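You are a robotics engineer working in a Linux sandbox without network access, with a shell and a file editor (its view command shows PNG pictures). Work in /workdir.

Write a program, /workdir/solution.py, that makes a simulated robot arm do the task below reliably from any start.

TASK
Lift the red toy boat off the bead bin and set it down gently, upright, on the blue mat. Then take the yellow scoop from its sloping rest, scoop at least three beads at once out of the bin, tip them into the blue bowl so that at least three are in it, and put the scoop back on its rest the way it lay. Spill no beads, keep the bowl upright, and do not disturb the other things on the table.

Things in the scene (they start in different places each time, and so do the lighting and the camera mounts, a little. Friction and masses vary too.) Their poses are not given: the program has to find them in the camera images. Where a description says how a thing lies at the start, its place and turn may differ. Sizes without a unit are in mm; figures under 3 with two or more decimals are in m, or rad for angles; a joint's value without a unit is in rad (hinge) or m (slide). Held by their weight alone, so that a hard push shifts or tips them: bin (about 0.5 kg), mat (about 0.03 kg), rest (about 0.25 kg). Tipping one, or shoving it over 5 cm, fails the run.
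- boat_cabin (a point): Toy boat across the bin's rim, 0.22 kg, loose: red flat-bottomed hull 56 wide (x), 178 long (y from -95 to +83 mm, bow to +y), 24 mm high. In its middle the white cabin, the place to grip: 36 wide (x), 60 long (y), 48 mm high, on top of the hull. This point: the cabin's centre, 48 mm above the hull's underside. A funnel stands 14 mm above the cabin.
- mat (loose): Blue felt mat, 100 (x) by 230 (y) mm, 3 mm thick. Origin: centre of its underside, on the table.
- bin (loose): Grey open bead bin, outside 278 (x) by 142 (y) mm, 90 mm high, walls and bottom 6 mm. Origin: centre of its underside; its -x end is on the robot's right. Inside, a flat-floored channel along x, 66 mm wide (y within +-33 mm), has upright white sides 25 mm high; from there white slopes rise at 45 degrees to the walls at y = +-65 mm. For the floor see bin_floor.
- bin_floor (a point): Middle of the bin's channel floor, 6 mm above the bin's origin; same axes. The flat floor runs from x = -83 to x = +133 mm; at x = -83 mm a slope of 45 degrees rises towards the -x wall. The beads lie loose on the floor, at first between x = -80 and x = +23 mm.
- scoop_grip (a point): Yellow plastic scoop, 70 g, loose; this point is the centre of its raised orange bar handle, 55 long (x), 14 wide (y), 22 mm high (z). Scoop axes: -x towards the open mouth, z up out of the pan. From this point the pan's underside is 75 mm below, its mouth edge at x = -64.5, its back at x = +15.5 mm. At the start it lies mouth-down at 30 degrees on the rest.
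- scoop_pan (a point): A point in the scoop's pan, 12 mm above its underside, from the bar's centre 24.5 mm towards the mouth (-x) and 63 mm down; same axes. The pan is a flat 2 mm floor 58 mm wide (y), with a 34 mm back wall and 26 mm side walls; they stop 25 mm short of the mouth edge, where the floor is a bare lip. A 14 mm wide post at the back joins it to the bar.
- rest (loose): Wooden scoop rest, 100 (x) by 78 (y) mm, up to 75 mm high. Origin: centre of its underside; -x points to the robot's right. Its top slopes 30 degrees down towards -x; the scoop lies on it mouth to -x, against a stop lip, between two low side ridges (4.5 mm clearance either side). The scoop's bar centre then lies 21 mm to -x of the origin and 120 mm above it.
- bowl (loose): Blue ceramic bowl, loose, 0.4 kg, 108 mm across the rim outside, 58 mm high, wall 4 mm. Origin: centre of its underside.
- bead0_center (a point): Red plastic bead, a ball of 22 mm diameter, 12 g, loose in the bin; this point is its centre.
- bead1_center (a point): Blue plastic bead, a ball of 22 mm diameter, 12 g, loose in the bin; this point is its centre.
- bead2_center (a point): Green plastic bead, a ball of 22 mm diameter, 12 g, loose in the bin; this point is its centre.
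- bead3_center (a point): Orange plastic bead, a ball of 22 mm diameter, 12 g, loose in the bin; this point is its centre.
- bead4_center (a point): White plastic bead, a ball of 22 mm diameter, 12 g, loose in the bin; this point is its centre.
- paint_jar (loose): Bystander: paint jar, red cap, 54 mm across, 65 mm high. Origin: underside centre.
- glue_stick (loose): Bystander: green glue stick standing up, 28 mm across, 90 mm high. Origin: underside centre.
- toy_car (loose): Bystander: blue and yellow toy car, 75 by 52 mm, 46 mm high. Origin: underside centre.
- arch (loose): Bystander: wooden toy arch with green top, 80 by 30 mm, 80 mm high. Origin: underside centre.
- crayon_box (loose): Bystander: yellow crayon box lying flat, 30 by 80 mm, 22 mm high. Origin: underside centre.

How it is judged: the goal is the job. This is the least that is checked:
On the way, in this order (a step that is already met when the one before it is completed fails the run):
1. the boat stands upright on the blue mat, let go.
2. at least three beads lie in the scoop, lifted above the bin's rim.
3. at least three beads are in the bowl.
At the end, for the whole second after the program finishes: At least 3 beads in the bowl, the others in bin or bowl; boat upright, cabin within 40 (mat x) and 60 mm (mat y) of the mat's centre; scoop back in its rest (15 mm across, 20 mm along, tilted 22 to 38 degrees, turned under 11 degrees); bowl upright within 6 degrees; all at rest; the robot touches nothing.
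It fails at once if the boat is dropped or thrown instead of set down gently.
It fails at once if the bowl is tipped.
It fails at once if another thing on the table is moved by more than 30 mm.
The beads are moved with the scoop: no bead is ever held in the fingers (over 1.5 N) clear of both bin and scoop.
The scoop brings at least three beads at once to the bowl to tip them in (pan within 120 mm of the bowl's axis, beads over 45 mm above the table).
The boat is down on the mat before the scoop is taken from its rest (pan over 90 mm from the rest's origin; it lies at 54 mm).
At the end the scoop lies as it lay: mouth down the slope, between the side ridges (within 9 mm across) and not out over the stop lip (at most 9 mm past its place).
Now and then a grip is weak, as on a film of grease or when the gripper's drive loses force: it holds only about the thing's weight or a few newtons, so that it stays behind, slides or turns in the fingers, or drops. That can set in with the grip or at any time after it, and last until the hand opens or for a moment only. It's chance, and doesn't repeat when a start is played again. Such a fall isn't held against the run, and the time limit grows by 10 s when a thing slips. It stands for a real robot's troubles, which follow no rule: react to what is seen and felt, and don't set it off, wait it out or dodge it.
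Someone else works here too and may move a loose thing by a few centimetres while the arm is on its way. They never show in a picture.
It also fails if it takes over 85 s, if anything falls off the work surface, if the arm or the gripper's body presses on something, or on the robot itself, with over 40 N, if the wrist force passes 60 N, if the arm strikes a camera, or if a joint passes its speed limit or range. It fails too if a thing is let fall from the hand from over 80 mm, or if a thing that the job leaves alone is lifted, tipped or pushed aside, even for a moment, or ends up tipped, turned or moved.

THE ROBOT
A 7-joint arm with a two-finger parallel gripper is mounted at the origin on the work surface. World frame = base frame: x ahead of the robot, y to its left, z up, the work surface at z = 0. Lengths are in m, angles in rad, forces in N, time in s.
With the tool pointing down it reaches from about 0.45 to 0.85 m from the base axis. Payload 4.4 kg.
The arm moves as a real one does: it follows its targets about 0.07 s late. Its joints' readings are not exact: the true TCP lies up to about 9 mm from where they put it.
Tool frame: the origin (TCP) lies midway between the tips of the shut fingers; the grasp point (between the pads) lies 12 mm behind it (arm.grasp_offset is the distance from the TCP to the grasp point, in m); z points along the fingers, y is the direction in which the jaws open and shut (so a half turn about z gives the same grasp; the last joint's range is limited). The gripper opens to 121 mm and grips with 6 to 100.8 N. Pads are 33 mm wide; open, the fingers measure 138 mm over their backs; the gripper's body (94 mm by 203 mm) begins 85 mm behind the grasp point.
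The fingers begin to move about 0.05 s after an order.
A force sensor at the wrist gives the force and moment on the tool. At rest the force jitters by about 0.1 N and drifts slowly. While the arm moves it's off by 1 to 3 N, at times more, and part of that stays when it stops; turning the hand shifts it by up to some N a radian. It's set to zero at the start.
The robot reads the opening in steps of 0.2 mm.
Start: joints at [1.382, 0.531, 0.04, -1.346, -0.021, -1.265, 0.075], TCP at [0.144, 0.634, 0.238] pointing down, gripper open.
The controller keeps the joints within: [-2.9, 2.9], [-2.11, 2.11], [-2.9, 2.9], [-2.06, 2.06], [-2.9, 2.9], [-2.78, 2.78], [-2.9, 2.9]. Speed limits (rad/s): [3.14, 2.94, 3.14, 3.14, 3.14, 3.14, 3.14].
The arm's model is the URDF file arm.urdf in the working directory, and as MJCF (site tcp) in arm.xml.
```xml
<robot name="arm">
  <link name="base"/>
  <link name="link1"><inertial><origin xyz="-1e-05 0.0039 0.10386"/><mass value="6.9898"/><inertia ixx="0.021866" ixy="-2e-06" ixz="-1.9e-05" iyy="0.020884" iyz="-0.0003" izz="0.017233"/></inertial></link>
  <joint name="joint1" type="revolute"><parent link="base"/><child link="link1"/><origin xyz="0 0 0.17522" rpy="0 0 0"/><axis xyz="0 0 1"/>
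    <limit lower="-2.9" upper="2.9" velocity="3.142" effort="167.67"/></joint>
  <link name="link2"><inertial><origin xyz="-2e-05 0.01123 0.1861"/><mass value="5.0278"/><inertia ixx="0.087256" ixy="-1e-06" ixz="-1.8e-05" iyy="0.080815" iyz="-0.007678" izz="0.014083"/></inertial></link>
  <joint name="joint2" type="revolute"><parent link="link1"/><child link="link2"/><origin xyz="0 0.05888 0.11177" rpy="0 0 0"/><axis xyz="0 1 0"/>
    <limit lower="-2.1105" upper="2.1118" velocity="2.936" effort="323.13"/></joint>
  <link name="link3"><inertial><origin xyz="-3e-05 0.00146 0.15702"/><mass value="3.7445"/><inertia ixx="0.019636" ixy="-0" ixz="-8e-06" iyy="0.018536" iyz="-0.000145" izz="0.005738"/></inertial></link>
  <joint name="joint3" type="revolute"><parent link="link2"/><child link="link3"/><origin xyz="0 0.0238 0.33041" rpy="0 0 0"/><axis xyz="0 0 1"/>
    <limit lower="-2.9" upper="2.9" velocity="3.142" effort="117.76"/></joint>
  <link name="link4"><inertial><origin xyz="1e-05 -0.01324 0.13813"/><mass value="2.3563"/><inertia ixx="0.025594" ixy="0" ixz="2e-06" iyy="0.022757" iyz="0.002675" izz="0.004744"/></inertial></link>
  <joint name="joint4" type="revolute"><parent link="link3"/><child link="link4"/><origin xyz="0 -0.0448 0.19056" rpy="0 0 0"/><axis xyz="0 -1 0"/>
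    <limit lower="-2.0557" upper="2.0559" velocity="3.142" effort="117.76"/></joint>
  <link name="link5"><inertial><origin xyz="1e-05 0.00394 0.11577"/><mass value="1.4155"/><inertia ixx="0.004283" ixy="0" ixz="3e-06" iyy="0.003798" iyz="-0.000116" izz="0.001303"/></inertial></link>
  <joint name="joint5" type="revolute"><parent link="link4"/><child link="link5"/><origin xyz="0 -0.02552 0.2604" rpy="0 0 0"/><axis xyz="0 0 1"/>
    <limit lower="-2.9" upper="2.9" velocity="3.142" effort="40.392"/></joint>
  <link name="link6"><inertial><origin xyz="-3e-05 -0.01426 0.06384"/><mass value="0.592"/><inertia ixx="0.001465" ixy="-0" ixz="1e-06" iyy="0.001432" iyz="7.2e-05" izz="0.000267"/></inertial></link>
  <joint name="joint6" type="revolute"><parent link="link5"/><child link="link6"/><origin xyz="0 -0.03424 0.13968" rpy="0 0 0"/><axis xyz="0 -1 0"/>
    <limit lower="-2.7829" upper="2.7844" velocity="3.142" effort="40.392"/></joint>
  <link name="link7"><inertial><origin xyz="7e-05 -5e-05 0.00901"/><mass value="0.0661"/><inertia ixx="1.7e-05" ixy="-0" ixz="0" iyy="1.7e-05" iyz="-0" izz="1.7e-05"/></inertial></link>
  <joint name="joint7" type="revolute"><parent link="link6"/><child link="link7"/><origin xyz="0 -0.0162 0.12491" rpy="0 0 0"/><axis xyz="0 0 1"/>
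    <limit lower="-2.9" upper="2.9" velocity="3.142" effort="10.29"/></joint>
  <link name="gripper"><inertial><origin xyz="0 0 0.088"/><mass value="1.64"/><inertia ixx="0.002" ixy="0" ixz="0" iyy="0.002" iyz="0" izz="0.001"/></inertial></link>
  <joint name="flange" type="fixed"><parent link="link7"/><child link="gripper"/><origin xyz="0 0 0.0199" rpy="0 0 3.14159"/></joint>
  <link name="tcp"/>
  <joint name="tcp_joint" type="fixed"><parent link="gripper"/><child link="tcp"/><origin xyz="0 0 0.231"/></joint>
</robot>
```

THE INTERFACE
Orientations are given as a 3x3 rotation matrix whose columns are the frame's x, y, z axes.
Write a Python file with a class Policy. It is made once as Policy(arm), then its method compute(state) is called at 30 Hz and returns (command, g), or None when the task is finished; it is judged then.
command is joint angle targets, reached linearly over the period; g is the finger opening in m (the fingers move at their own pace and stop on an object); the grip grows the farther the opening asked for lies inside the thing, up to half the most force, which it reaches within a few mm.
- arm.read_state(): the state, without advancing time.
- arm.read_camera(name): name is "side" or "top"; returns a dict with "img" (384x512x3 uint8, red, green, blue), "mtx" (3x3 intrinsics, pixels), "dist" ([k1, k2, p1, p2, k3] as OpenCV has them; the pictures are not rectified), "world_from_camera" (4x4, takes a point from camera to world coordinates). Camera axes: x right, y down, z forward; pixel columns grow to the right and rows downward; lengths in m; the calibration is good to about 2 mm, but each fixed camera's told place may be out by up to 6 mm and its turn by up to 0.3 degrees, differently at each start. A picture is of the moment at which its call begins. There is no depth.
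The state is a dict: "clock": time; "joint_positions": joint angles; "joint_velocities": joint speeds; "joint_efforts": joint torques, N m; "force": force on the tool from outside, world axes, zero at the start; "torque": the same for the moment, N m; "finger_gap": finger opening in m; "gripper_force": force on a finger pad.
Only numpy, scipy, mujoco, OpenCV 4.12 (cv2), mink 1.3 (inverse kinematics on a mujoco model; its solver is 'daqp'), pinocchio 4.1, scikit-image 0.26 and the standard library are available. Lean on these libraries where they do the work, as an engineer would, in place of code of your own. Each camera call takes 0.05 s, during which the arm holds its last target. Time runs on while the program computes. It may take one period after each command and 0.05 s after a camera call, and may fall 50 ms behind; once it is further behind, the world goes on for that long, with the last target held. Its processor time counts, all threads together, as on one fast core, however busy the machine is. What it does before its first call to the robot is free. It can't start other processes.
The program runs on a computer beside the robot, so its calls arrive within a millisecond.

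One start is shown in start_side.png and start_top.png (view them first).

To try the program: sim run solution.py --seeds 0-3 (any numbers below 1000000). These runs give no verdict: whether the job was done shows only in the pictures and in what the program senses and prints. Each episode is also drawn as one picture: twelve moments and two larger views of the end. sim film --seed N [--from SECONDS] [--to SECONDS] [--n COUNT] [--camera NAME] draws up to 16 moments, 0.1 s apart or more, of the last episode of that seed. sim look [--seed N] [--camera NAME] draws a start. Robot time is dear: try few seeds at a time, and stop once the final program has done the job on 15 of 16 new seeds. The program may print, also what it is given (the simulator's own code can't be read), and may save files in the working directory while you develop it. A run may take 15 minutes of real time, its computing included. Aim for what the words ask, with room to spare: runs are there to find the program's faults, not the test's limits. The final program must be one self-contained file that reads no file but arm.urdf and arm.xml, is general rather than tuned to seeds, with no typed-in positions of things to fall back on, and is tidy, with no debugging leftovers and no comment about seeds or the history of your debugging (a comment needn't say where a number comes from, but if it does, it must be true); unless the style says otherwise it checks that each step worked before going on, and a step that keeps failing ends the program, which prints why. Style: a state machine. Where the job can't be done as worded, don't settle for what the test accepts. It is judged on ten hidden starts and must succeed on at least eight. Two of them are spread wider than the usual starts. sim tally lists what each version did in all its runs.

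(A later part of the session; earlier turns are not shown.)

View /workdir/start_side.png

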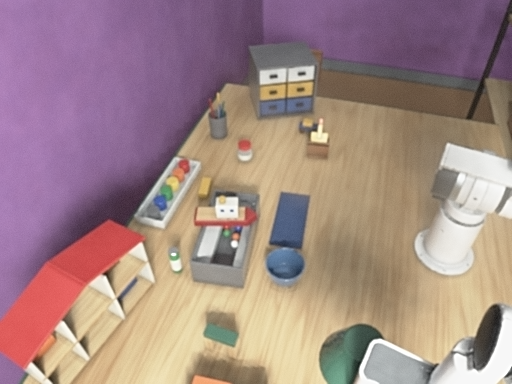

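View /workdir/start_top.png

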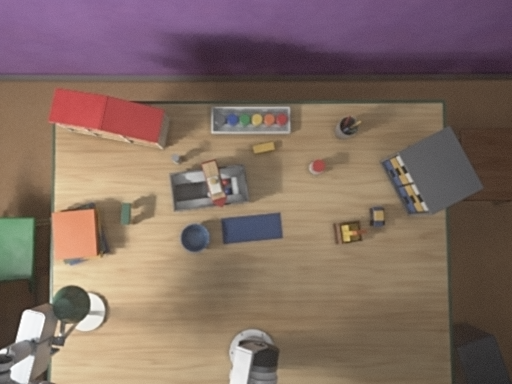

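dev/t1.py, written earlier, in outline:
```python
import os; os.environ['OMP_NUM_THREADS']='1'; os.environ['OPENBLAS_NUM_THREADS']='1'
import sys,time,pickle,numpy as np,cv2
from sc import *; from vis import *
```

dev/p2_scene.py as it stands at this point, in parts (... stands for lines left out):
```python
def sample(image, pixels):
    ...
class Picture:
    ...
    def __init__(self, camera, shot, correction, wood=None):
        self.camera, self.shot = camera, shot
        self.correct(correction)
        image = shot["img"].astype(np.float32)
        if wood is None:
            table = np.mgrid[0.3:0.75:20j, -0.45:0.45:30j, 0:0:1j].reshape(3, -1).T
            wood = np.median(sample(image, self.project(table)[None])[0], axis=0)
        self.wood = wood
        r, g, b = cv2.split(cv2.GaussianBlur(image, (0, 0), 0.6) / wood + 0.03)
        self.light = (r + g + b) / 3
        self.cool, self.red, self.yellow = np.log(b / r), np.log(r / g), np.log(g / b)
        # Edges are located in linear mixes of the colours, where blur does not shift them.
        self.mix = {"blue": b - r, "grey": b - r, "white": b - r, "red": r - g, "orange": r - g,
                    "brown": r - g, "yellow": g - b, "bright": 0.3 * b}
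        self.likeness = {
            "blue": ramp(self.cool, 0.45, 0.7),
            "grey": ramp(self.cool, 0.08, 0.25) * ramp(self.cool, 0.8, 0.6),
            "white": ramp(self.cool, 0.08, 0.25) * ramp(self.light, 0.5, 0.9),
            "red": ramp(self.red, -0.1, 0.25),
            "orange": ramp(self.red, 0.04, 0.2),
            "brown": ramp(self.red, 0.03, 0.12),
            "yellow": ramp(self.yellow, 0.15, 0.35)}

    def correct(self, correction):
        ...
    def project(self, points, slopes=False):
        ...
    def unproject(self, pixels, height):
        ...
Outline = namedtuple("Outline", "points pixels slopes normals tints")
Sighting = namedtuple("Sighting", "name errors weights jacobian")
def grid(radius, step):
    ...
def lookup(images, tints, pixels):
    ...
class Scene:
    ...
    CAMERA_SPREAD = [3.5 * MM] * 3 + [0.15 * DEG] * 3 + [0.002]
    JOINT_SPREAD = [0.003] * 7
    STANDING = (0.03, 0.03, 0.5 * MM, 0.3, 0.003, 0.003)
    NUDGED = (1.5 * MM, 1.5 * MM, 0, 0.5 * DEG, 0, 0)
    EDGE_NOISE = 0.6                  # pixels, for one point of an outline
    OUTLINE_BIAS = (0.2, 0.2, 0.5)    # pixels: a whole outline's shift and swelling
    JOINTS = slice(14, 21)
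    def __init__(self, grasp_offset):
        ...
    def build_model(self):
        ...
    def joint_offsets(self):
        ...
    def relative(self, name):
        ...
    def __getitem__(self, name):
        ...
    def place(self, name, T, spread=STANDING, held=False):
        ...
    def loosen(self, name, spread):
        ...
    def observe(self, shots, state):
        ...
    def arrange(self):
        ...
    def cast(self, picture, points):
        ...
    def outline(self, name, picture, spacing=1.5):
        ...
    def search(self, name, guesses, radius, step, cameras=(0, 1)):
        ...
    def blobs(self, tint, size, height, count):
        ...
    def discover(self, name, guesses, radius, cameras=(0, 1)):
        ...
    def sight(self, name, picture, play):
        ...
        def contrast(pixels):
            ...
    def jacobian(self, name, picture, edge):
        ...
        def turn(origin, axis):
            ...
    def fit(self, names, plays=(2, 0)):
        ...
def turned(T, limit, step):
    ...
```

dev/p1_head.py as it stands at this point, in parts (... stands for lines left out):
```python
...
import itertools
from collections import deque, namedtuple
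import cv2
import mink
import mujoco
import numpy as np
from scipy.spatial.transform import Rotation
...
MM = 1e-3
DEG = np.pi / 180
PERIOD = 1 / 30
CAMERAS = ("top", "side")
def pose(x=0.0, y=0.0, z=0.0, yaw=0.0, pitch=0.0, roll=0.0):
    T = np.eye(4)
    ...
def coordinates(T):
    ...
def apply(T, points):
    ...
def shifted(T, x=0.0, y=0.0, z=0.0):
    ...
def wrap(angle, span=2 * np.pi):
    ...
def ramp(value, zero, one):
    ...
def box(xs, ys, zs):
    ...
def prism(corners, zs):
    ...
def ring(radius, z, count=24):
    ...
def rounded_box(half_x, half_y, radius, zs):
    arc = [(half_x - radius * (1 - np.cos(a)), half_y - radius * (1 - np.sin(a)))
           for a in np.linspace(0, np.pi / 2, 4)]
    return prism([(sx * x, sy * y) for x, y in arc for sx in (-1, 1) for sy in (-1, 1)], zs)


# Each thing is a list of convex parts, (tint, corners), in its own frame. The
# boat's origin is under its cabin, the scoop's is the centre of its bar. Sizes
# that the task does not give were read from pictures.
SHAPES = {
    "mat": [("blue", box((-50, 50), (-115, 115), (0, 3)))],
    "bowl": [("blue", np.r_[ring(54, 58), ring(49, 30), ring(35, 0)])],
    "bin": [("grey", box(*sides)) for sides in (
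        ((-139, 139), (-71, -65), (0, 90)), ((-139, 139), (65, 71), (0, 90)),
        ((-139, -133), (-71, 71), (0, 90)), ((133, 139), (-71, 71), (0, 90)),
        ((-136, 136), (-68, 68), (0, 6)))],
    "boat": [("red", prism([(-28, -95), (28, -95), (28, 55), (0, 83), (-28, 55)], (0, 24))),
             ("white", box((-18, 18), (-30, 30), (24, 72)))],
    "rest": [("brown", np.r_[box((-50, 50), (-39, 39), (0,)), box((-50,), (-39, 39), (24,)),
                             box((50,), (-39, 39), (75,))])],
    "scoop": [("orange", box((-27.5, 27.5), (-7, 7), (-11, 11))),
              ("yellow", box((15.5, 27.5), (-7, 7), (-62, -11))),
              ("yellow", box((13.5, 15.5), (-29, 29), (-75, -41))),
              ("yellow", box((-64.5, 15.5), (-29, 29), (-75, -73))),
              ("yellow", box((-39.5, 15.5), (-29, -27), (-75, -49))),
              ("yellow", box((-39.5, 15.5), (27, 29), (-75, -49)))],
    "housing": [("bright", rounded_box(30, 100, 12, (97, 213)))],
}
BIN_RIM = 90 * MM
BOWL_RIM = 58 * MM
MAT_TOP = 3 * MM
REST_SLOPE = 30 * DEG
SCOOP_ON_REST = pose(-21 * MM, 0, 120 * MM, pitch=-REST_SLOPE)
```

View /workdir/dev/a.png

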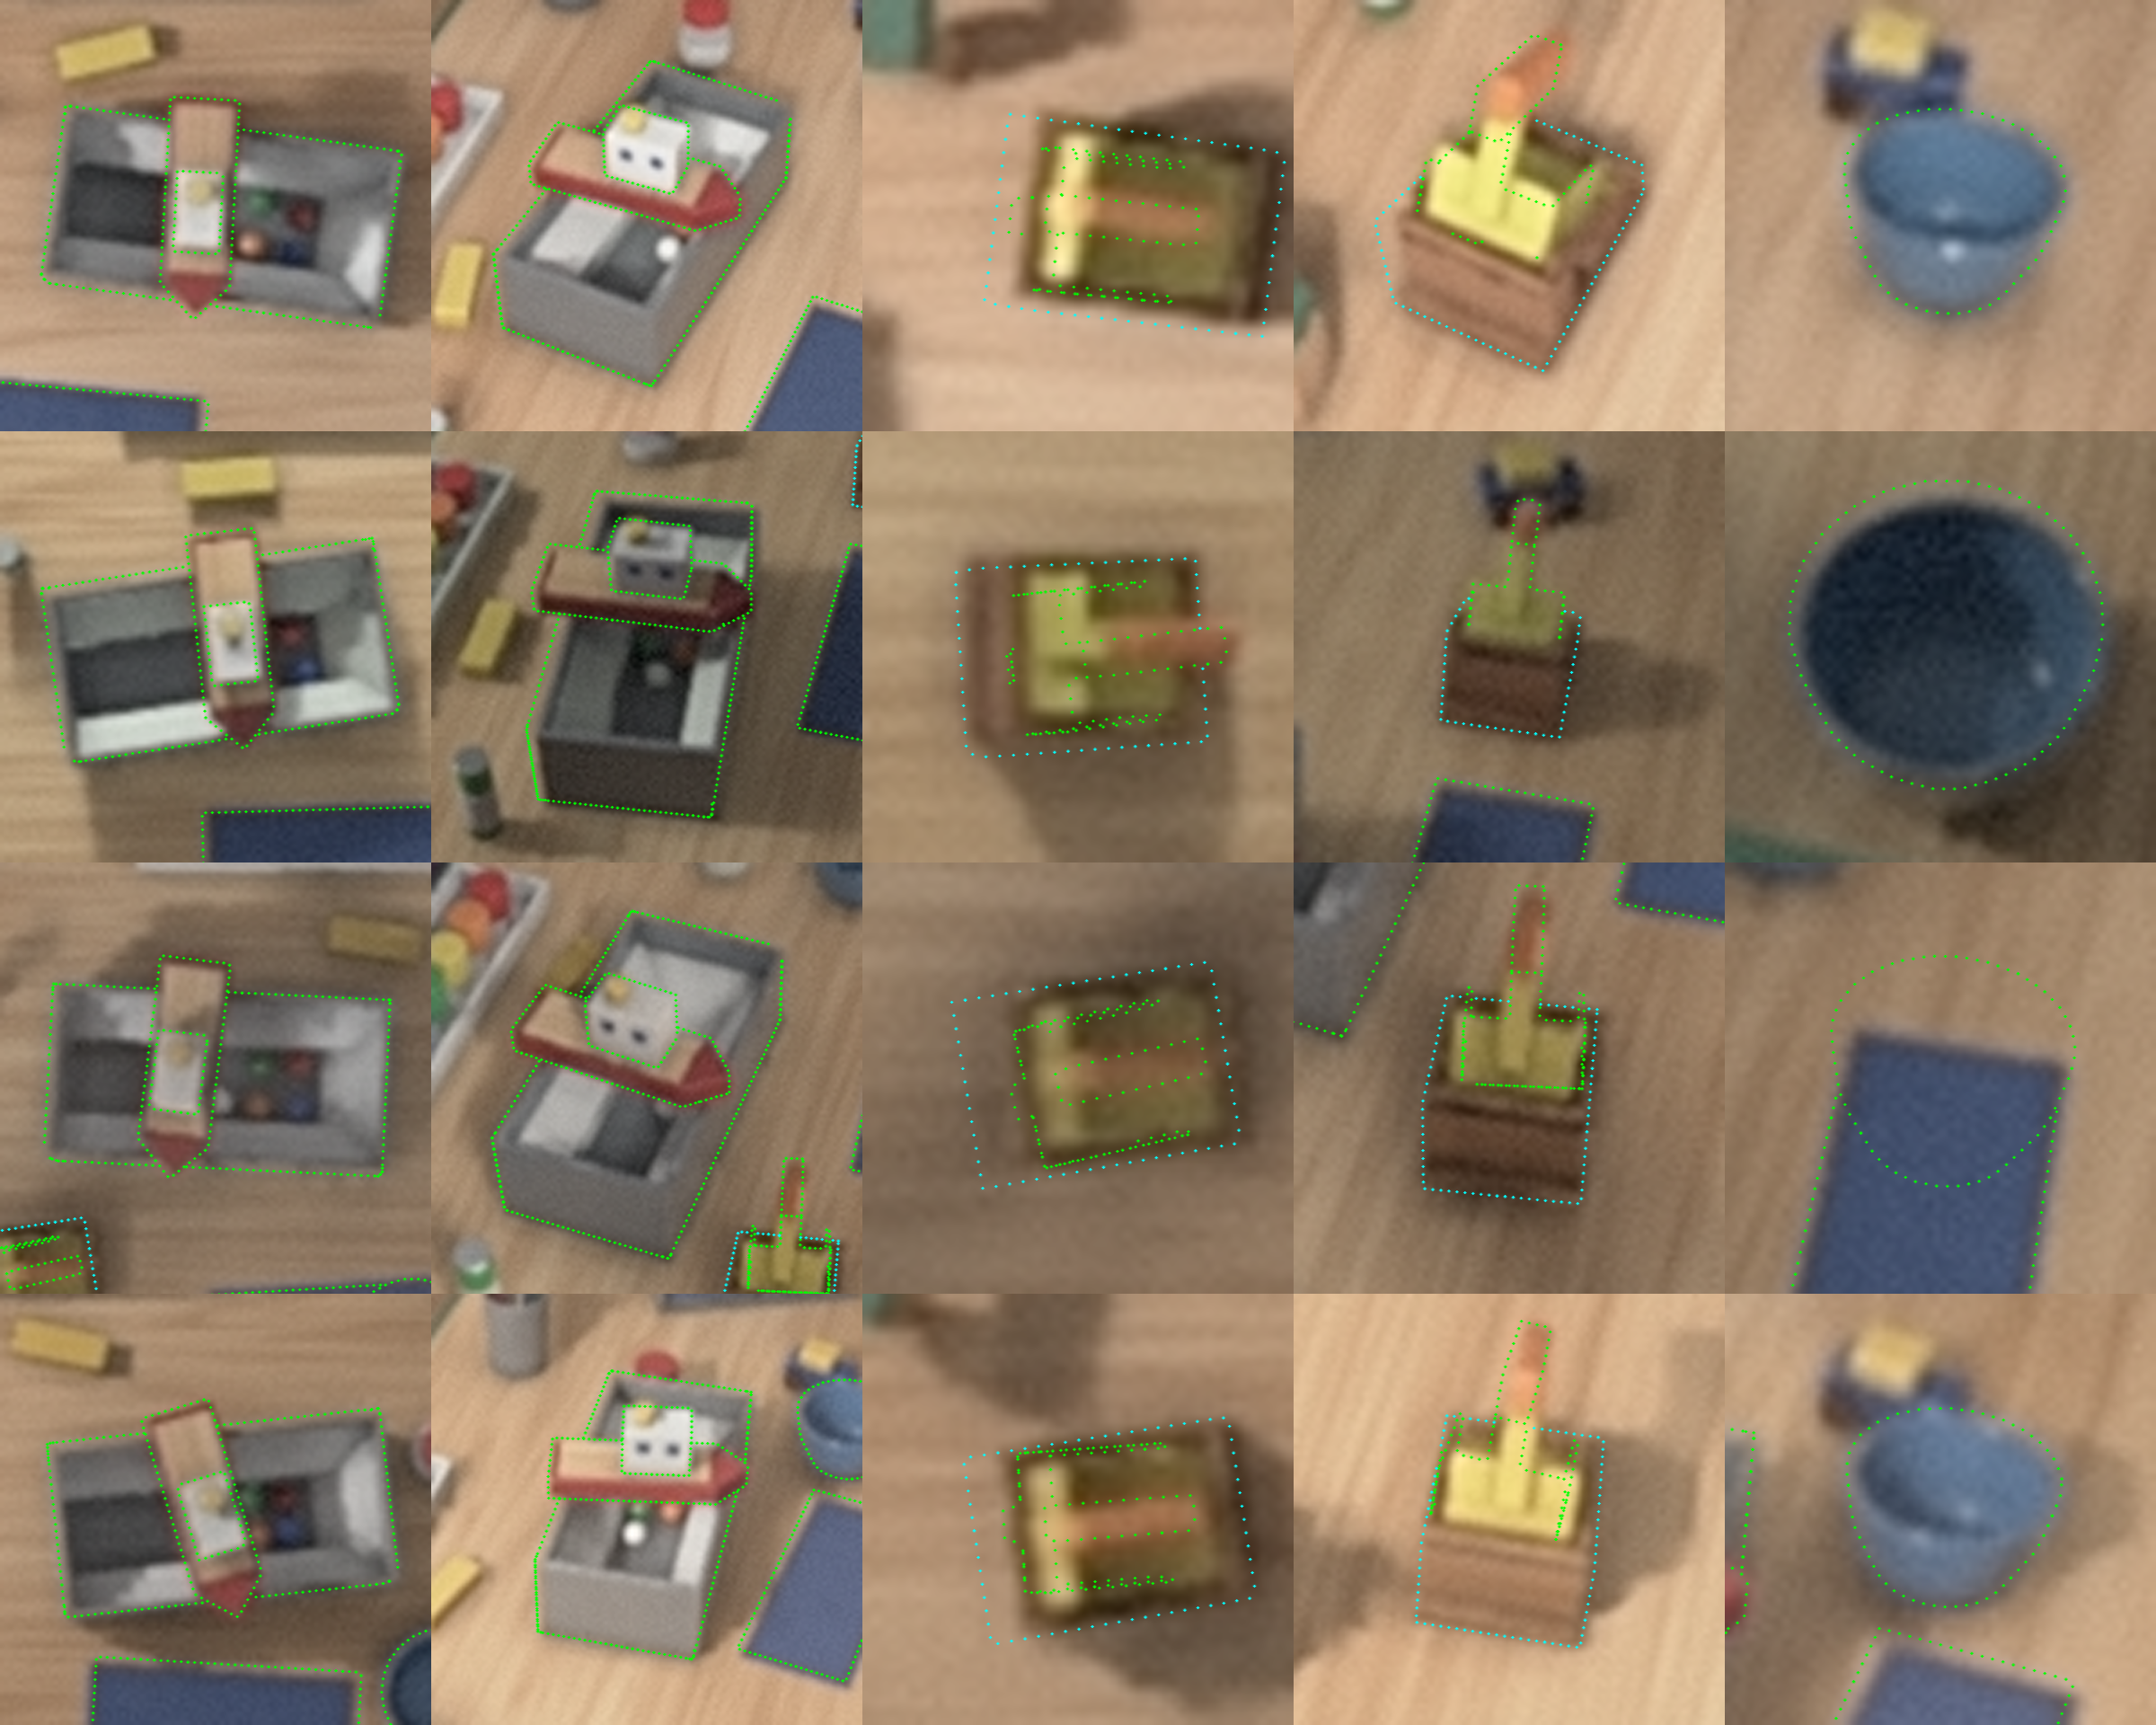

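```bash
cd /workdir/dev; cat > t2.py <<'E'
from t1 import *
import sc
L,_=pickle.load(open('dev/g/log.pkl','rb'))
def run(par,show=False):
    hx,hy,r,z0,z1=par
    sc.SHAPES['housing']=[('bright',rounded_box(hx,hy,r,(z0,z1)))]
    s=Scene(.0115); d=pickle.load(open('dev/starts/s0.pkl','rb')); s.observe([d[n][0] for n in CAMERAS],d['state']); survey(s)
    for l in L[1:]:
        s.observe([l[n] for n in CAMERAS],l['state']); q=s.fit(['housing'],(6,1,0))
        if show: print(q, s.mean[14:21]*1e3)
    out=[];E=[]
    for l in L[1:]:
        s.observe([l[n] for n in CAMERAS],l['state'])
        if show: out+= [overlay(s,'housing',1,75,4,['housing']) if l is L[1] or l is L[2] else overlay(s,'housing',1,50,6,['housing']),overlay(s,'housing',0,50,6,['housing'])]
    if show: cv2.imwrite('dev/a.png',np.vstack([np.hstack(out[i:i+4]) for i in (0,4,8)])); print(s.mean[:14]*1e3)
run((30,100,12,97,213),True)
E
python t2.py
```

View /workdir/dev/a.png

```text
{'housing': np.float64(0.6382113821138211)} [-0.7 -0.4  0.9  1.   0.8 -2.6 -2.1]
{'housing': np.float64(0.596244131455399)} [-2.1 -0.4 -0.5  0.7  1.  -5.6 -0.9]
{'housing': np.float64(0.8484848484848485)} [-2.7  1.5 -1.   1.2 -1.  -5.1 -1.8]
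{'housing': np.float64(0.8159509202453987)} [-2.6  2.1 -1.3  1.1 -2.3 -4.8 -2.2]
{'housing': np.float64(0.9106382978723404)} [-2.6  5.1 -0.2  3.  -4.7 -5.7  0. ]
{'housing': np.float64(0.7878787878787878)} [-2.5  4.1  0.   1.3 -4.5 -4.9 -0.5]
[-10.2  -2.5  -5.8   0.5  -3.9   0.6   1.8  -1.    0.3  -1.5  -1.7  -0.6   1.4  -2. ]
```

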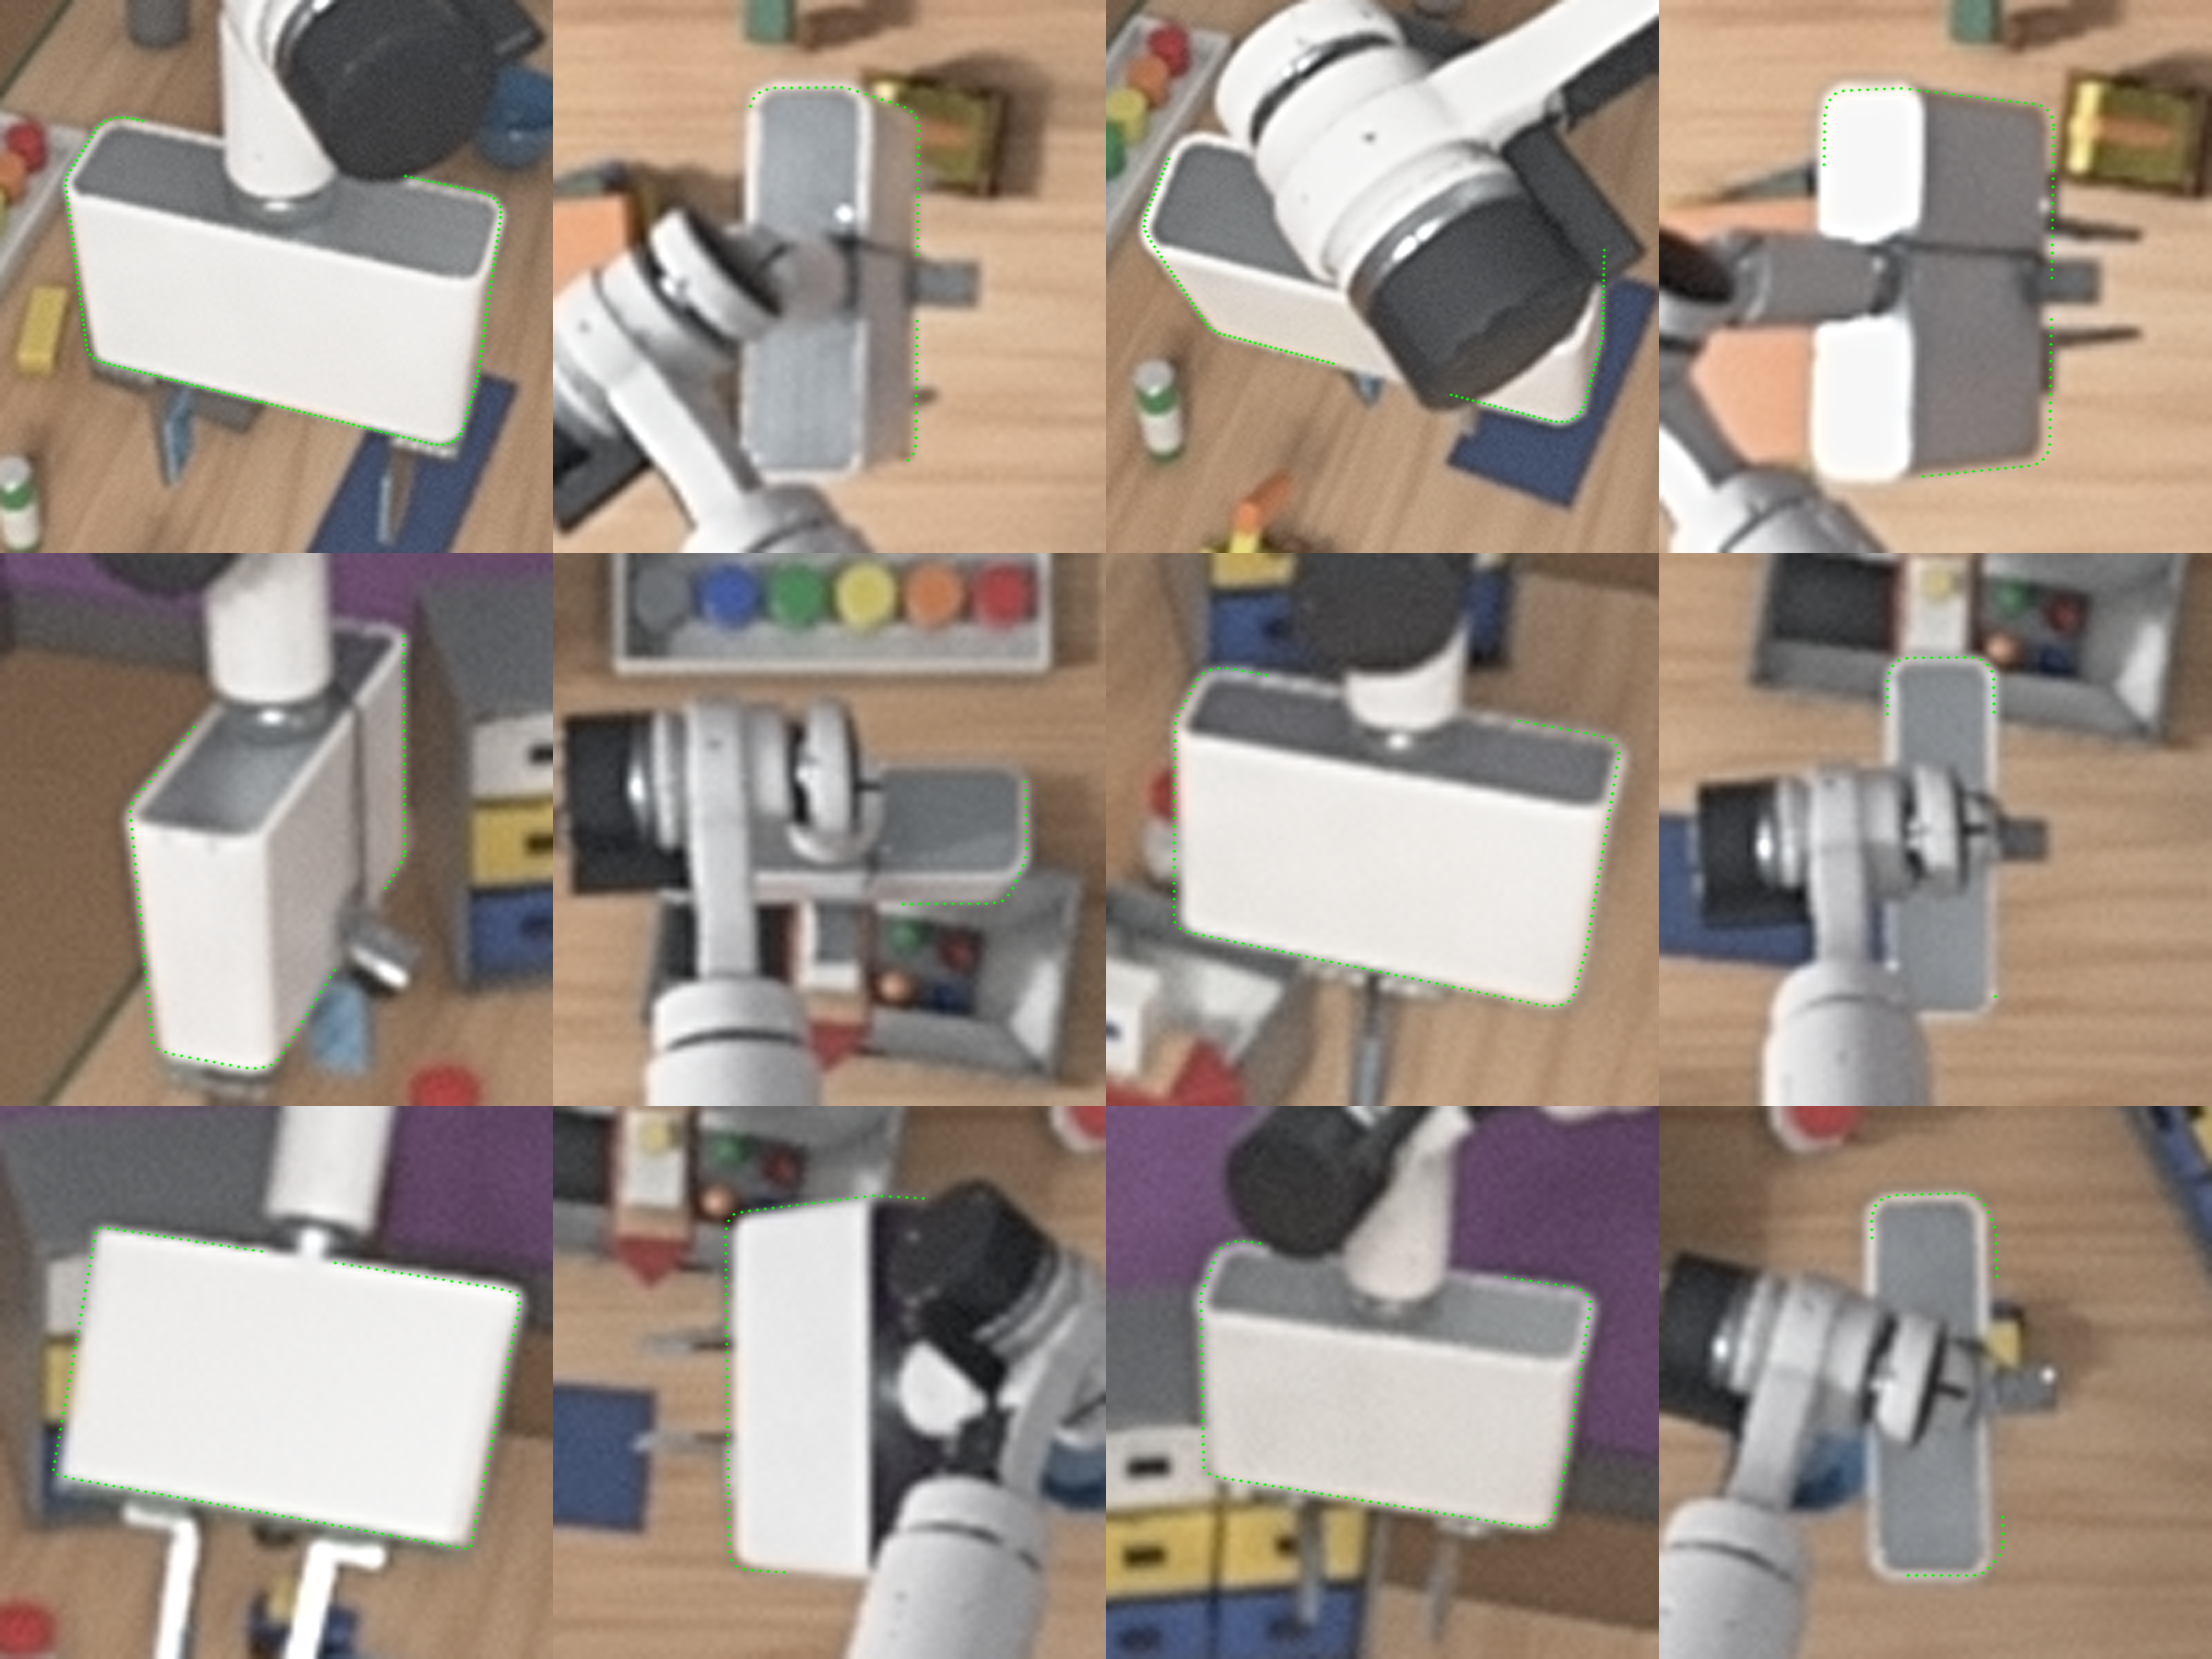

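```bash
cd /workdir/dev; cat > phys.py <<'E'
import mujoco,numpy as np,sys
from multiprocessing import Pool
def bx(xs,ys,zs,extra=''):
    c=[(a+b)/2e3 for a,b in (xs,ys,zs)]; h=[(b-a)/2e3 for a,b in (xs,ys,zs)]
    return f'<geom type="box" pos="{c[0]} {c[1]} {c[2]}" size="{h[0]} {h[1]} {h[2]}" {extra}/>'
def model(mu,roll):
    g=[bx((-139,139),(-71,71),(0,6)),bx((-139,139),(33,71),(6,31)),bx((-139,139),(-71,-33),(6,31)),bx((-139,139),(65,71),(6,90)),bx((-139,139),(-71,-65),(6,90)),bx((-139,-133),(-71,71),(6,90)),bx((133,139),(-71,71),(6,90))]
    g.append(f'<geom type="box" size=".0353 .065 .003" pos="{-.108-.00212} 0 {.031-.00212}" euler="0 45 0"/>')
    for s in (1,-1): g.append(f'<geom type="box" size=".133 .0226 .003" pos="0 {s*(.049+.00212)} {.047-.00212}" euler="{45*s} 0 0"/>')
    sc=[bx((0,80),(-29,29),(0,2)),bx((78,80),(-29,29),(0,34)),bx((25,80),(27,29),(0,26)),bx((25,80),(-29,-27),(0,26))]
    beads=''.join(f'<body pos="0 0 0"><freejoint/><geom type="sphere" size=".011" mass=".012" condim="6" friction="{mu} .001 {roll}"/></body>' for i in range(5))
    return mujoco.MjModel.from_xml_string(f'''<mujoco><option timestep=".001" cone="elliptic" impratio="5" integrator="implicitfast"/><default><geom friction="{mu} .001 0" solref=".005 1" density="500"/></default><worldbody>
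<geom type="plane" size="1 1 1" friction=".5"/><body name="m" mocap="true" pos="0 0 .2"/>{beads}
<body name="s" pos="0 0 .2"><freejoint/><inertial pos=".04 0 .02" mass="2" diaginertia=".02 .02 .02"/>{''.join(sc)}</body><body name="bin"><freejoint/>{''.join(g)}</body></worldbody>
<equality><weld body1="m" body2="s" solref=".01 1" solimp=".99 .999 .001"/></equality></mujoco>''')
def trial(a):
    seed,plan=a; r=np.random.default_rng(seed); m=model(r.uniform(.2,.9),r.choice([1e-5,1e-4,4e-4])); d=mujoco.MjData(m)
    P=[]
    while len(P)<5:
        P=[]
        for _ in range(200):
            p=np.array([r.uniform(-.072,.023),r.uniform(-.021,.021)])
            if all(np.linalg.norm(p-q)>.0225 for q in P): P.append(p)
            if len(P)==5: break
    for i,p in enumerate(P): d.qpos[7*i:7*i+3]=[*p,.017]
    ex,ey,ez=r.uniform(-4,4),r.uniform(-3,3),r.uniform(-1.3,2)
    W=np.array(plan,float); t=np.cumsum(W[:,0]); n=int(t[-1]*1000)
    from scipy.ndimage import gaussian_filter1d as gf
    tr=gf(np.array([np.interp(np.arange(n)/1e3,t,W[:,k]) for k in (1,2,3)]).T,80,axis=0,mode='nearest')
    for i,(x,z,th) in enumerate(tr):
        d.mocap_pos[0]=[(x+ex)/1e3,ey/1e3,(z+6+ez)/1e3]; h=-np.radians(th)/2; d.mocap_quat[0]=[np.cos(h),0,np.sin(h),0]
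        if i==0: d.qpos[35:38]=d.mocap_pos[0]; d.qpos[38:42]=d.mocap_quat[0]
        mujoco.mj_step(m,d)
    B=(d.qpos[:35].reshape(5,7)[:,:3]-d.xpos[7])@d.xmat[7].reshape(3,3)
    ins=(B[:,2]>0)&(B[:,2]<.05)&(abs(B[:,1])<.03)&(B[:,0]>0)
    return ins.sum(),round(np.linalg.norm(d.qpos[42:44])*1e3,1),round(B[ins,0].min()*1e3) if ins.any() else 0,round(B[ins,2].max()*1e3) if ins.any() else 0
def plan(th,gap,v,xe,back=20):
    # lip x, lip height above floor, mouth-down angle
    up=lambda a: gap+80*np.sin(np.radians(max(a,0)))
    P=[(0,45,gap,th),(.3,45,gap,th),((45+60)/v,-60,gap,th),((-60-xe)/40,xe,gap,th)]
    if th>0: P.append((th/30,xe-2,gap+2,0))
    P+=[(.9,xe-up(back)+gap-2,up(back)+2,-back),(.4,xe-up(back),up(back)+2,-back),(1.2,xe,130,-back),(.6,xe,130,-back)]
    return P
if __name__=='__main__':
  with Pool(4) as p:
    for th,gap,v,xe in ((3,1.5,80,-81),(8,1.5,80,-81),(15,1.5,80,-81),(25,1.5,80,-81),(8,1.5,40,-81),(8,3,80,-81),(8,1.5,80,-77),(8,1.5,80,-84)):
        R=np.array(p.map(trial,[(s,plan(th,gap,v,xe)) for s in range(32)]))
        print((th,gap,v,xe),np.bincount(R[:,0].astype(int),minlength=6),'shove max',R[:,1].max(),'front',R[:,2].min(),'high',R[:,3].max())
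E
time python phys.py
```

```text
(3, 1.5, 80, -81) [ 0  0  5  8  6 13] shove max 0.3 front 9.0 high 13.0
(8, 1.5, 80, -81) [ 0  0  5 10  4 13] shove max 0.3 front 9.0 high 14.0
(15, 1.5, 80, -81) [ 0  0  4  7  6 15] shove max 0.3 front 7.0 high 13.0
(25, 1.5, 80, -81) [ 0  0  2 10  6 14] shove max 0.3 front 10.0 high 13.0
(8, 1.5, 40, -81) [ 0  0  5  9  5 13] shove max 0.3 front 14.0 high 13.0
(8, 3, 80, -81) [ 0  0  5 15  1 11] shove max 5.4 front 7.0 high 25.0
(8, 1.5, 80, -77) [ 0  0 17 12  3  0] shove max 0.0 front 9.0 high 14.0
(8, 1.5, 80, -84) [ 0  0  4  3  2 23] shove max 3.3 front 13.0 high 15.0

real	0m35.244s
user	2m9.566s
sys	0m0.171s
```

```bash
cd /workdir/dev; sed -i 's/ex,ey,ez=.*/ex,ey,ez=r.uniform(-1,1),r.uniform(-3,3),r.uniform(-.7,.7)/' phys.py; cat > phys2.py <<'E'
from phys import *
def plan(th,gap,off,climb,mid,T=1.0):
    xe=-83-gap+off
    P=[(0,45,gap,th),(.3,45,gap,th),((45+70)/80,-70,gap,th),((-70-xe)/20,xe,gap,th),(.3,xe,gap,th)]
    P+=[(.6,xe-climb,gap+climb,th),(T,xe-climb,gap+climb,-mid),(.8,xe-34,gap+34,-20),(.2,xe-34,gap+34,-20),(1.2,xe,130,-20),(.5,xe,130,-20)]
    return P
if __name__=='__main__':
  with Pool(4) as p:
    for a in ((10,1.5,0,20,12),(10,1.5,1.5,20,12),(10,1.5,3,20,12),(20,1.5,0,20,12),(20,1.5,1.5,20,12),(20,1.5,3,20,12),(4,1.5,1.5,20,12),(10,1.5,1.5,8,4,.7),(10,3,1.5,20,12),(10,1.5,-2,20,12)):
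        R=np.array(p.map(trial,[(s,plan(*a)) for s in range(32)]))
        print(a,np.bincount(R[:,0].astype(int),minlength=6),'shove max',R[:,1].max(),'front',R[:,2].min(),'high',R[:,3].max())
E
time python phys2.py
```

```text
(10, 1.5, 0, 20, 12) [ 0  0  0  0  0 32] shove max 1.2 front 6.0 high 13.0
(10, 1.5, 1.5, 20, 12) [ 0  0  0  2  0 30] shove max 0.0 front 14.0 high 13.0
(10, 1.5, 3, 20, 12) [ 0  0  6  6  2 18] shove max 0.0 front 14.0 high 13.0
(20, 1.5, 0, 20, 12) [ 0  0  0  0  2 30] shove max 1.2 front 14.0 high 13.0
(20, 1.5, 1.5, 20, 12) [ 0  0  0  1  3 28] shove max 0.0 front 13.0 high 13.0
(20, 1.5, 3, 20, 12) [ 0  0  5  5  5 17] shove max 0.1 front 14.0 high 13.0
(4, 1.5, 1.5, 20, 12) [ 0  0  0  1  3 28] shove max 0.2 front 14.0 high 13.0
(10, 1.5, 1.5, 8, 4, 0.7) [ 0  0  2  3  2 25] shove max 0.0 front 11.0 high 23.0
(10, 3, 1.5, 20, 12) [ 0  0  0  1  4 27] shove max 1.2 front 14.0 high 13.0
(10, 1.5, -2, 20, 12) [ 0  0  0  0  0 32] shove max 3.2 front 8.0 high 13.0

real	1m0.880s
user	3m46.437s
sys	0m0.165s
```

```bash
cd /workdir/dev; cat > p3_motion.py <<'E'


# ------------------------------------------------------------------ motion

Pace = namedtuple("Pace", "speed acceleration turn_rate")
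BRISK = Pace(0.8, 2.2, 2.0)
STEADY = Pace(0.45, 1.1, 1.2)
CAREFUL = Pace(0.15, 0.6, 0.8)


class Motion:
    """Joint targets that take the hand along smooth paths."""

    MAX_STEP = 2.3 * PERIOD   # rad a period, well under every joint's speed limit
    BLEND = 0.4               # a leg starts this far before the end of the one before

    def __init__(self, scene):
        self.scene, self.command = scene, None
        model = mujoco.MjModel.from_xml_path("arm.xml")
        self.configuration = mink.Configuration(model)
        self.limits = [mink.ConfigurationLimit(model, min_distance_from_limits=0.03)]
        self.reach = mink.FrameTask("tcp", "site", 1.0, 0.5, lm_damping=0.01)
        self.elbow = mink.PostureTask(model, cost=[0, 0, 0.01, 0, 0, 0, 0], gain=0.02)
        self.elbow.set_target(np.zeros(model.nq))

    def hand_at(self, joints):
        self.configuration.update(joints + self.scene.joint_offsets)
        tcp = self.configuration.get_transform_frame_to_world("tcp", "site")
        return tcp.as_matrix() @ self.scene.tcp_from_hand

    @property
    def hand(self):
        """The pose that the hand was last sent to."""
        return self.hand_at(self.command)

    def solve(self, hand, joints, iterations=2):
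        self.configuration.update(joints + self.scene.joint_offsets)
        self.reach.set_target(mink.SE3.from_matrix(hand @ np.linalg.inv(self.scene.tcp_from_hand)))
        for _ in range(iterations):
            step = mink.solve_ik(self.configuration, [self.reach, self.elbow], 1.0, "daqp",
                                 damping=1e-6, limits=self.limits)
            self.configuration.integrate_inplace(step, 1.0)
        return self.configuration.q - self.scene.joint_offsets

    def reachable(self, *hands):
        """Whether the arm can go from where it is to each of these poses in turn."""
        joints = self.command
        for hand in hands:
            here, there = self.waypoints([self.hand_at(joints), hand], arc=True)
            for share in np.linspace(0.2, 1, 5):
                joints = self.solve(self.pose_of(here + share * (there - here), arc=True), joints)
            joints = self.solve(hand, joints)
            error = coordinates(np.linalg.inv(hand) @ self.hand_at(joints))
            if np.abs(error[:3]).max() > 0.5 * MM or np.abs(error[3:]).max() > 0.3 * DEG:
                return False
        return True

    def aim(self, hand):
        """Send the hand to a pose close by. Yields once, or more if it is too far."""
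        goal = self.solve(hand, self.command)
        count = max(1, int(np.ceil(np.abs(goal - self.command).max() / self.MAX_STEP)))
        for self.command in np.linspace(self.command, goal, count + 1)[1:]:
            yield

    @staticmethod
    def waypoints(poses, arc):
        """Poses as coordinates; with arc, as radius and bearing about the base. The
        yaw is taken on the branch that the last joint can turn to."""
        points = np.array([coordinates(T) for T in poses])
        bearings = np.arctan2(points[:, 1], points[:, 0])
        points[:, 3] = bearings + wrap(points[:, 3] - bearings)
        if arc:
            points[:, 0], points[:, 1] = np.hypot(points[:, 0], points[:, 1]), bearings
        return points

    @staticmethod
    def pose_of(point, arc):
        if arc:
            return pose(point[0] * np.cos(point[1]), point[0] * np.sin(point[1]), *point[2:])
        return pose(*point)

    def follow(self, *poses, pace=STEADY, tool=np.eye(4), arc=False):
        """Take a frame fixed in the hand through the poses, rounding the corners."""
        poses = [self.hand @ tool, *poses]
        points = self.waypoints(poses, arc)
        legs = np.diff(points, axis=0)
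        lengths = np.linalg.norm(np.diff([T[:3, 3] for T in poses], axis=0), axis=1)
        turns = np.linalg.norm(legs[:, 3:], axis=1)
        # Minimum-jerk legs: peak speed is 1.875 d/t, peak acceleration 5.77 d/t^2.
        times = np.max([1.875 * lengths / pace.speed, np.sqrt(5.77 * lengths / pace.acceleration),
                        1.875 * turns / pace.turn_rate, np.sqrt(2 * turns / pace.turn_rate)], axis=0)
        times = np.maximum(times, 0.15)
        starts = np.r_[0, np.cumsum(times[:-1] - self.BLEND * np.minimum(times[:-1], times[1:]))]
        hand_from_tool = np.linalg.inv(tool)
        for t in np.arange(PERIOD, starts[-1] + times[-1] + PERIOD, PERIOD):
            u = np.clip((t - starts) / times, 0, 1)
            point = points[0] + (u ** 3 * (10 - 15 * u + 6 * u * u)) @ legs
            yield from self.aim(self.pose_of(point, arc) @ hand_from_tool)
E
cat > p4_policy.py <<'E'


# ----------------------------------------------------------------- the job
BOAT_GRIP = pose(z=45 * MM, yaw=-np.pi / 2)
SCOOP_GRIP = pose(z=-2 * MM, pitch=15 * DEG)
LIP = pose(-64.5 * MM, 0, -75 * MM)
UP = np.array([0, 0, 1.0])
inv = np.linalg.inv


class Policy:
    def __init__(self, arm):
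        self.arm = arm
        self.scene = Scene(arm.grasp_offset)
        self.motion = Motion(self.scene)
        self.opening = 0.1
        self.forces = deque(maxlen=6)
        self.steps = self.run()

    def compute(self, state):
        self.state = state
        self.forces.append(state["force"])
        if self.motion.command is None:
            self.motion.command = np.array(state["joint_positions"])
        if next(self.steps, False) is False:
            return None
        return self.motion.command, self.opening

    def run(self):
        state = self.survey
        while state:
            print(round(self.state['clock'],2), state.__name__)
            state = yield from state()

    def wait(self, seconds):
        for _ in range(round(seconds / PERIOD)):
            yield

    def look(self, *names, play=2):
        yield from self.wait(0.2)
        self.scene.observe([self.arm.read_camera(c) for c in CAMERAS], self.arm.read_state())
        q = self.scene.fit(["housing"], (play, 0))
        for n in names:
            if n not in self.scene.held: self.scene.loosen(n, Scene.NUDGED)
        if names: q.update(self.scene.fit(names))
        print('  look', {k: (round(float(v),2), (coordinates(self.scene.relative(k))*[1e3,1e3,1e3,57.3,57.3,57.3]).round(1).tolist()) for k,v in q.items()})
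        yield

    def touch(self, direction, distance, speed, limit=1.5):
        yield from self.wait(0.2)
        start, rest = self.motion.hand, np.mean(list(self.forces)[-3:], axis=0)
        for gone in np.arange(0, distance, speed * PERIOD):
            yield from self.motion.aim(shifted(start, *direction * gone))
            if np.linalg.norm(self.state["force"] - rest) > limit:
                print('  touch', round(self.state['clock'],2), round(gone*1e3,1), self.state['force']-rest)
                yield from self.motion.aim(shifted(start, *direction * (gone - speed * 0.13)))
                return True
        print('  no touch')
        return False

    def survey(self):
        s = self.scene
        s.observe([self.arm.read_camera(c) for c in CAMERAS], self.arm.read_state())
        top=(0,)
        s.discover('mat',[T for p in s.blobs('blue',.1,0,3) for T in turned(pose(p[0],p[1]),24*DEG,8*DEG)],.04,top)
        s.discover('bowl',[pose(p[0],p[1]) for p in s.blobs('blue',.06,.058,5) if np.linalg.norm(p-s['mat'][:3,3])>.13],.03,top)
        s.discover('bin',[T for p in s.blobs('grey',.2,.09,2) for T in turned(pose(p[0],p[1],yaw=np.pi/2),24*DEG,8*DEG)],.06,top)
        s.fit(['mat','bowl','bin'],(7,2))
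        s.discover('boat',[T for x in (-.05,.05) for T in turned(s['bin']@pose(x,0,BIN_RIM),24*DEG,8*DEG)],.05)
        s.discover('scoop',[T for p in s.blobs('yellow',.06,.06,3) for T in turned(pose(p[0],p[1],yaw=np.pi/2)@SCOOP_ON_REST,20*DEG,10*DEG)],.03)
        s.place('rest',s['scoop']@np.linalg.inv(SCOOP_ON_REST))
        s.fit(['boat','scoop','rest'],(2,0,0))
        yield
        h = self.motion.hand
        yield from self.motion.follow(shifted(h, *(-0.28 * h[:2, 3]), 0.08), shifted(s['boat'] @ BOAT_GRIP, z=0.08), pace=BRISK, arc=True)
        return self.take_boat

    def take_boat(self):
        s, m = self.scene, self.motion
        yield from self.look('boat', 'bin', play=6)
        yield from m.follow(s['boat'] @ BOAT_GRIP)
        yield from self.look('boat')
        self.opening = 0.0
        yield from self.wait(0.8)
        s.place('boat', inv(BOAT_GRIP), (3*MM,.3*MM,2*MM,.005,.005,.03), held=True)
        yield from m.follow(shifted(m.hand, z=0.03), pace=CAREFUL)
        yield from self.look('boat')
        goal = s['mat'] @ pose(0, 0.006, MAT_TOP)
        if goal[1, 1] * s['boat'][1,1] < 0: goal = s['mat'] @ pose(0, -0.006, MAT_TOP, yaw=np.pi)
        yield from m.follow(shifted(goal, z=0.115), shifted(goal, z=0.06), tool=s.relative('boat'))
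        yield from self.look('boat', 'mat')
        yield from m.follow(shifted(goal, z=0.01), tool=s.relative('boat'), pace=CAREFUL)
        yield from self.touch(-UP, 0.02, 0.015)
        print('  boat z', (m.hand @ s.relative('boat'))[2,3])
        self.opening = 0.08
        yield from self.wait(0.5)
        s.place('boat', m.hand @ s.relative('boat'))
        yield from m.follow(shifted(m.hand, z=0.15), shifted(s['scoop'] @ SCOOP_GRIP, z=0.08), pace=BRISK, arc=True)
        return self.take_scoop

    def take_scoop(self):
        s, m = self.scene, self.motion
        self.opening = 0.06
        yield from self.look('scoop', 'rest', 'boat')
        yield from m.follow(s['scoop'] @ SCOOP_GRIP)
        yield from self.look('scoop')
        self.opening = 0.0
        yield from self.wait(0.7)
        self.picked = m.hand
        s.place('scoop', inv(SCOOP_GRIP), (2*MM,.3*MM,2*MM,.005,.03,.005), held=True)
        yield from m.follow(shifted(m.hand, z=0.1))
        yield from self.look('scoop')
        return self.scoop

    def lip(self, x, z, tilt):
        return self.scene['bin'] @ pose(x, 0, 6*MM + z, pitch=-tilt)

    def scoop(self):
        s, m = self.scene, self.motion
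        tool = s.relative('scoop') @ LIP
        yield from m.follow(self.lip(.05, .11, 30*DEG), tool=tool, arc=True)
        yield from self.look('scoop', 'bin')
        tool = s.relative('scoop') @ LIP
        yield from m.follow(self.lip(.05, .035, 30*DEG), tool=tool)
        yield from self.look('scoop', 'bin')
        yield from m.follow(self.lip(.05, .008, 30*DEG), tool=tool, pace=CAREFUL)
        yield from self.touch(-UP, 0.02, 0.012)
        floor = (m.hand @ tool)[2, 3] - 6*MM
        print('  floor', floor)
        z = floor + 1.5*MM
        yield from m.follow(self.lip(.05, z, 30*DEG), self.lip(-.072, z, 10*DEG), tool=tool, pace=CAREFUL)
        yield from self.touch(-s['bin'][:3, 0], 0.02, 0.012, 1.2)
        x = (inv(s['bin']) @ m.hand @ tool)[0, 3]
        print('  slope', x)
        yield from self.wait(0.2)
        yield from m.follow(self.lip(x-.02, z+.02, 10*DEG), self.lip(x-.02, z+.02, -12*DEG), self.lip(x-.033, z+.034, -20*DEG), tool=tool, pace=Pace(.08,.4,.6))
        yield from self.wait(0.3)
        yield from m.follow(self.lip(-.07, .145, -20*DEG), tool=tool)
        yield from self.look('scoop', 'bin')
        return self.tip

    def tip(self):
        s, m = self.scene, self.motion
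        tool = s.relative('scoop') @ LIP
        def lip(z, tilt):
            return pose(*s['bowl'][:2, 3], yaw=np.pi/2) @ pose(.015, 0, z, pitch=-tilt)
        yield from m.follow(lip(.15, -20*DEG), tool=tool, arc=True)
        yield from self.look('scoop', 'bowl')
        yield from m.follow(lip(.075, -6*DEG), tool=tool, pace=CAREFUL)
        yield from self.look('scoop')
        yield from m.follow(lip(.064, 8*DEG), tool=tool, pace=Pace(.1,.4,.3))
        yield from m.follow(lip(.056, 30*DEG), tool=tool, pace=CAREFUL)
        yield from self.wait(0.3)
        yield from m.follow(lip(.12, 30*DEG), tool=tool)
        return self.put_back

    def put_back(self):
        s, m = self.scene, self.motion
        goal = self.picked @ inv(SCOOP_GRIP) @ pose(.003) @ SCOOP_GRIP
        yield from m.follow(shifted(goal, z=.1), arc=True)
        yield from self.look('scoop')
        yield from m.follow(shifted(goal, z=.012))
        yield from self.touch(-UP, 0.02, 0.012)
        print('  seat', (m.hand - goal)[2,3])
        self.opening = 0.06
        yield from self.wait(0.5)
        s.place('scoop', m.hand @ s.relative('scoop'))
        yield from m.follow(shifted(m.hand, z=0.08))
        yield from self.look('scoop')
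E
cat > rec.py <<'E'
# development wrapper: runs solution.py and records what it sensed
import sys, pickle, time, importlib.util, numpy as np
spec=importlib.util.spec_from_file_location('sol','/workdir/solution.py'); sol=importlib.util.module_from_spec(spec); sys.modules['sol']=sol; spec.loader.exec_module(sol)
class Arm:
    def __init__(s,arm,f): s.a=arm; s.f=f; s.grasp_offset=arm.grasp_offset
    def read_state(s):
        st=s.a.read_state(); s.put(('state',st)); return st
    def read_camera(s,n):
        c=s.a.read_camera(n); sc=s.p.scene; s.put(('cam',n,c,(sc.mean.copy(),sc.cov.copy(),set(sc.known),set(sc.held)))); return c
    def put(s,x): pickle.dump(x,s.f); s.f.flush()
class Base(sol.Policy):
    def __init__(s,arm):
        fn='/workdir/dev/logs/%d.pkl'%(time.time_ns()//1000%10**11); print('LOG',fn)
        a=Arm(arm,open(fn,'wb')); a.p=s; super().__init__(a)
    def compute(s,st):
        r=super().compute(st); s.arm.put(('tick',st,r)); return r
class Policy(Base): pass
E
cat rec.py > rec_show.py; cat >> rec_show.py <<'E'
class Policy(Base):
    def put_back(s):
        m=s.motion; P=sol.pose; D=sol.DEG
        for T in (P(.5,.25,.27,0,15*D),P(.5,.25,.27,0,-10*D),P(.5,.25,.27,90*D,-25*D),P(.5,.25,.27,150*D,10*D),P(.5,.25,.27,90*D,50*D)):
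            yield from m.follow(T,arc=True,pace=sol.BRISK)
            yield from s.look()
        return super().put_back
E
cat > build.sh <<'E'
cd /workdir/dev; cat p1_head.py p2_scene.py p3_motion.py p4_policy.py > ../solution.py
E
cat > run.sh <<'E'
# usage: run.sh file seeds tag
cd /workdir; sim run $1 --seeds $2 > dev/out_$3.txt 2>&1
awk '/^seed [0-9]+:/{s=$2; sub(":","",s)} /LOG /{print "mv " $2 " /workdir/dev/logs/'$3'_" s ".pkl"}' dev/out_$3.txt | sh
grep -v LOG dev/out_$3.txt
E
mkdir -p logs; sed -i 's/"bright": 0.3 \* b/"bright": 0.6 * b - 0.3 * r/' p2_scene.py; sed -i 's/rounded_box(30, 100, 12, (97, 213))/rounded_box(30, 100, 12, (97, 213))/' p1_head.py; sh build.sh
cat > dry.py <<'E'
# kinematic dry run on a saved start: no robot time
import sys,os,pickle,numpy as np,time; os.chdir('/workdir'); sys.path.insert(0,'/workdir'); import solution as sol
d=pickle.load(open('dev/starts/s%s.pkl'%sys.argv[1],'rb'))
class A:
    grasp_offset=.0115
    def read_camera(s,n): return d[n][0]
    def read_state(s): return d['state']
p=sol.Policy(A()); st=dict(d['state']); Q=[]
def look(*a,**k): yield
p.look=look
t=time.process_time()
while (r:=p.compute(st)) is not None:
    st=dict(st,clock=st['clock']+1/30,joint_positions=r[0]); Q.append(r[0])
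Q=np.array(Q); print(len(Q)/30,time.process_time()-t,Q.min(0).round(2),Q.max(0).round(2),(abs(np.diff(Q,axis=0)).max(0)*30).round(2))
E
python dry.py 0
```

```text
0.0 survey
2.13 take_boat
  no touch
  boat z -0.0064514318269155435
11.07 take_scoop
13.27 scoop
  no touch
  floor -0.011139113536421616
  no touch
  slope -0.0915999998218288
24.7 tip
30.43 put_back
  no touch
  seat -0.007599999979366542
36.93333333333333 0.5241065 [-0.58  0.16 -0.51 -2.03 -0.73 -1.38 -2.3 ] [ 1.41  0.81  0.04 -1.35  0.33 -0.58  0.13] [1.48 0.98 1.89 1.17 0.82 1.09 1.05]
```

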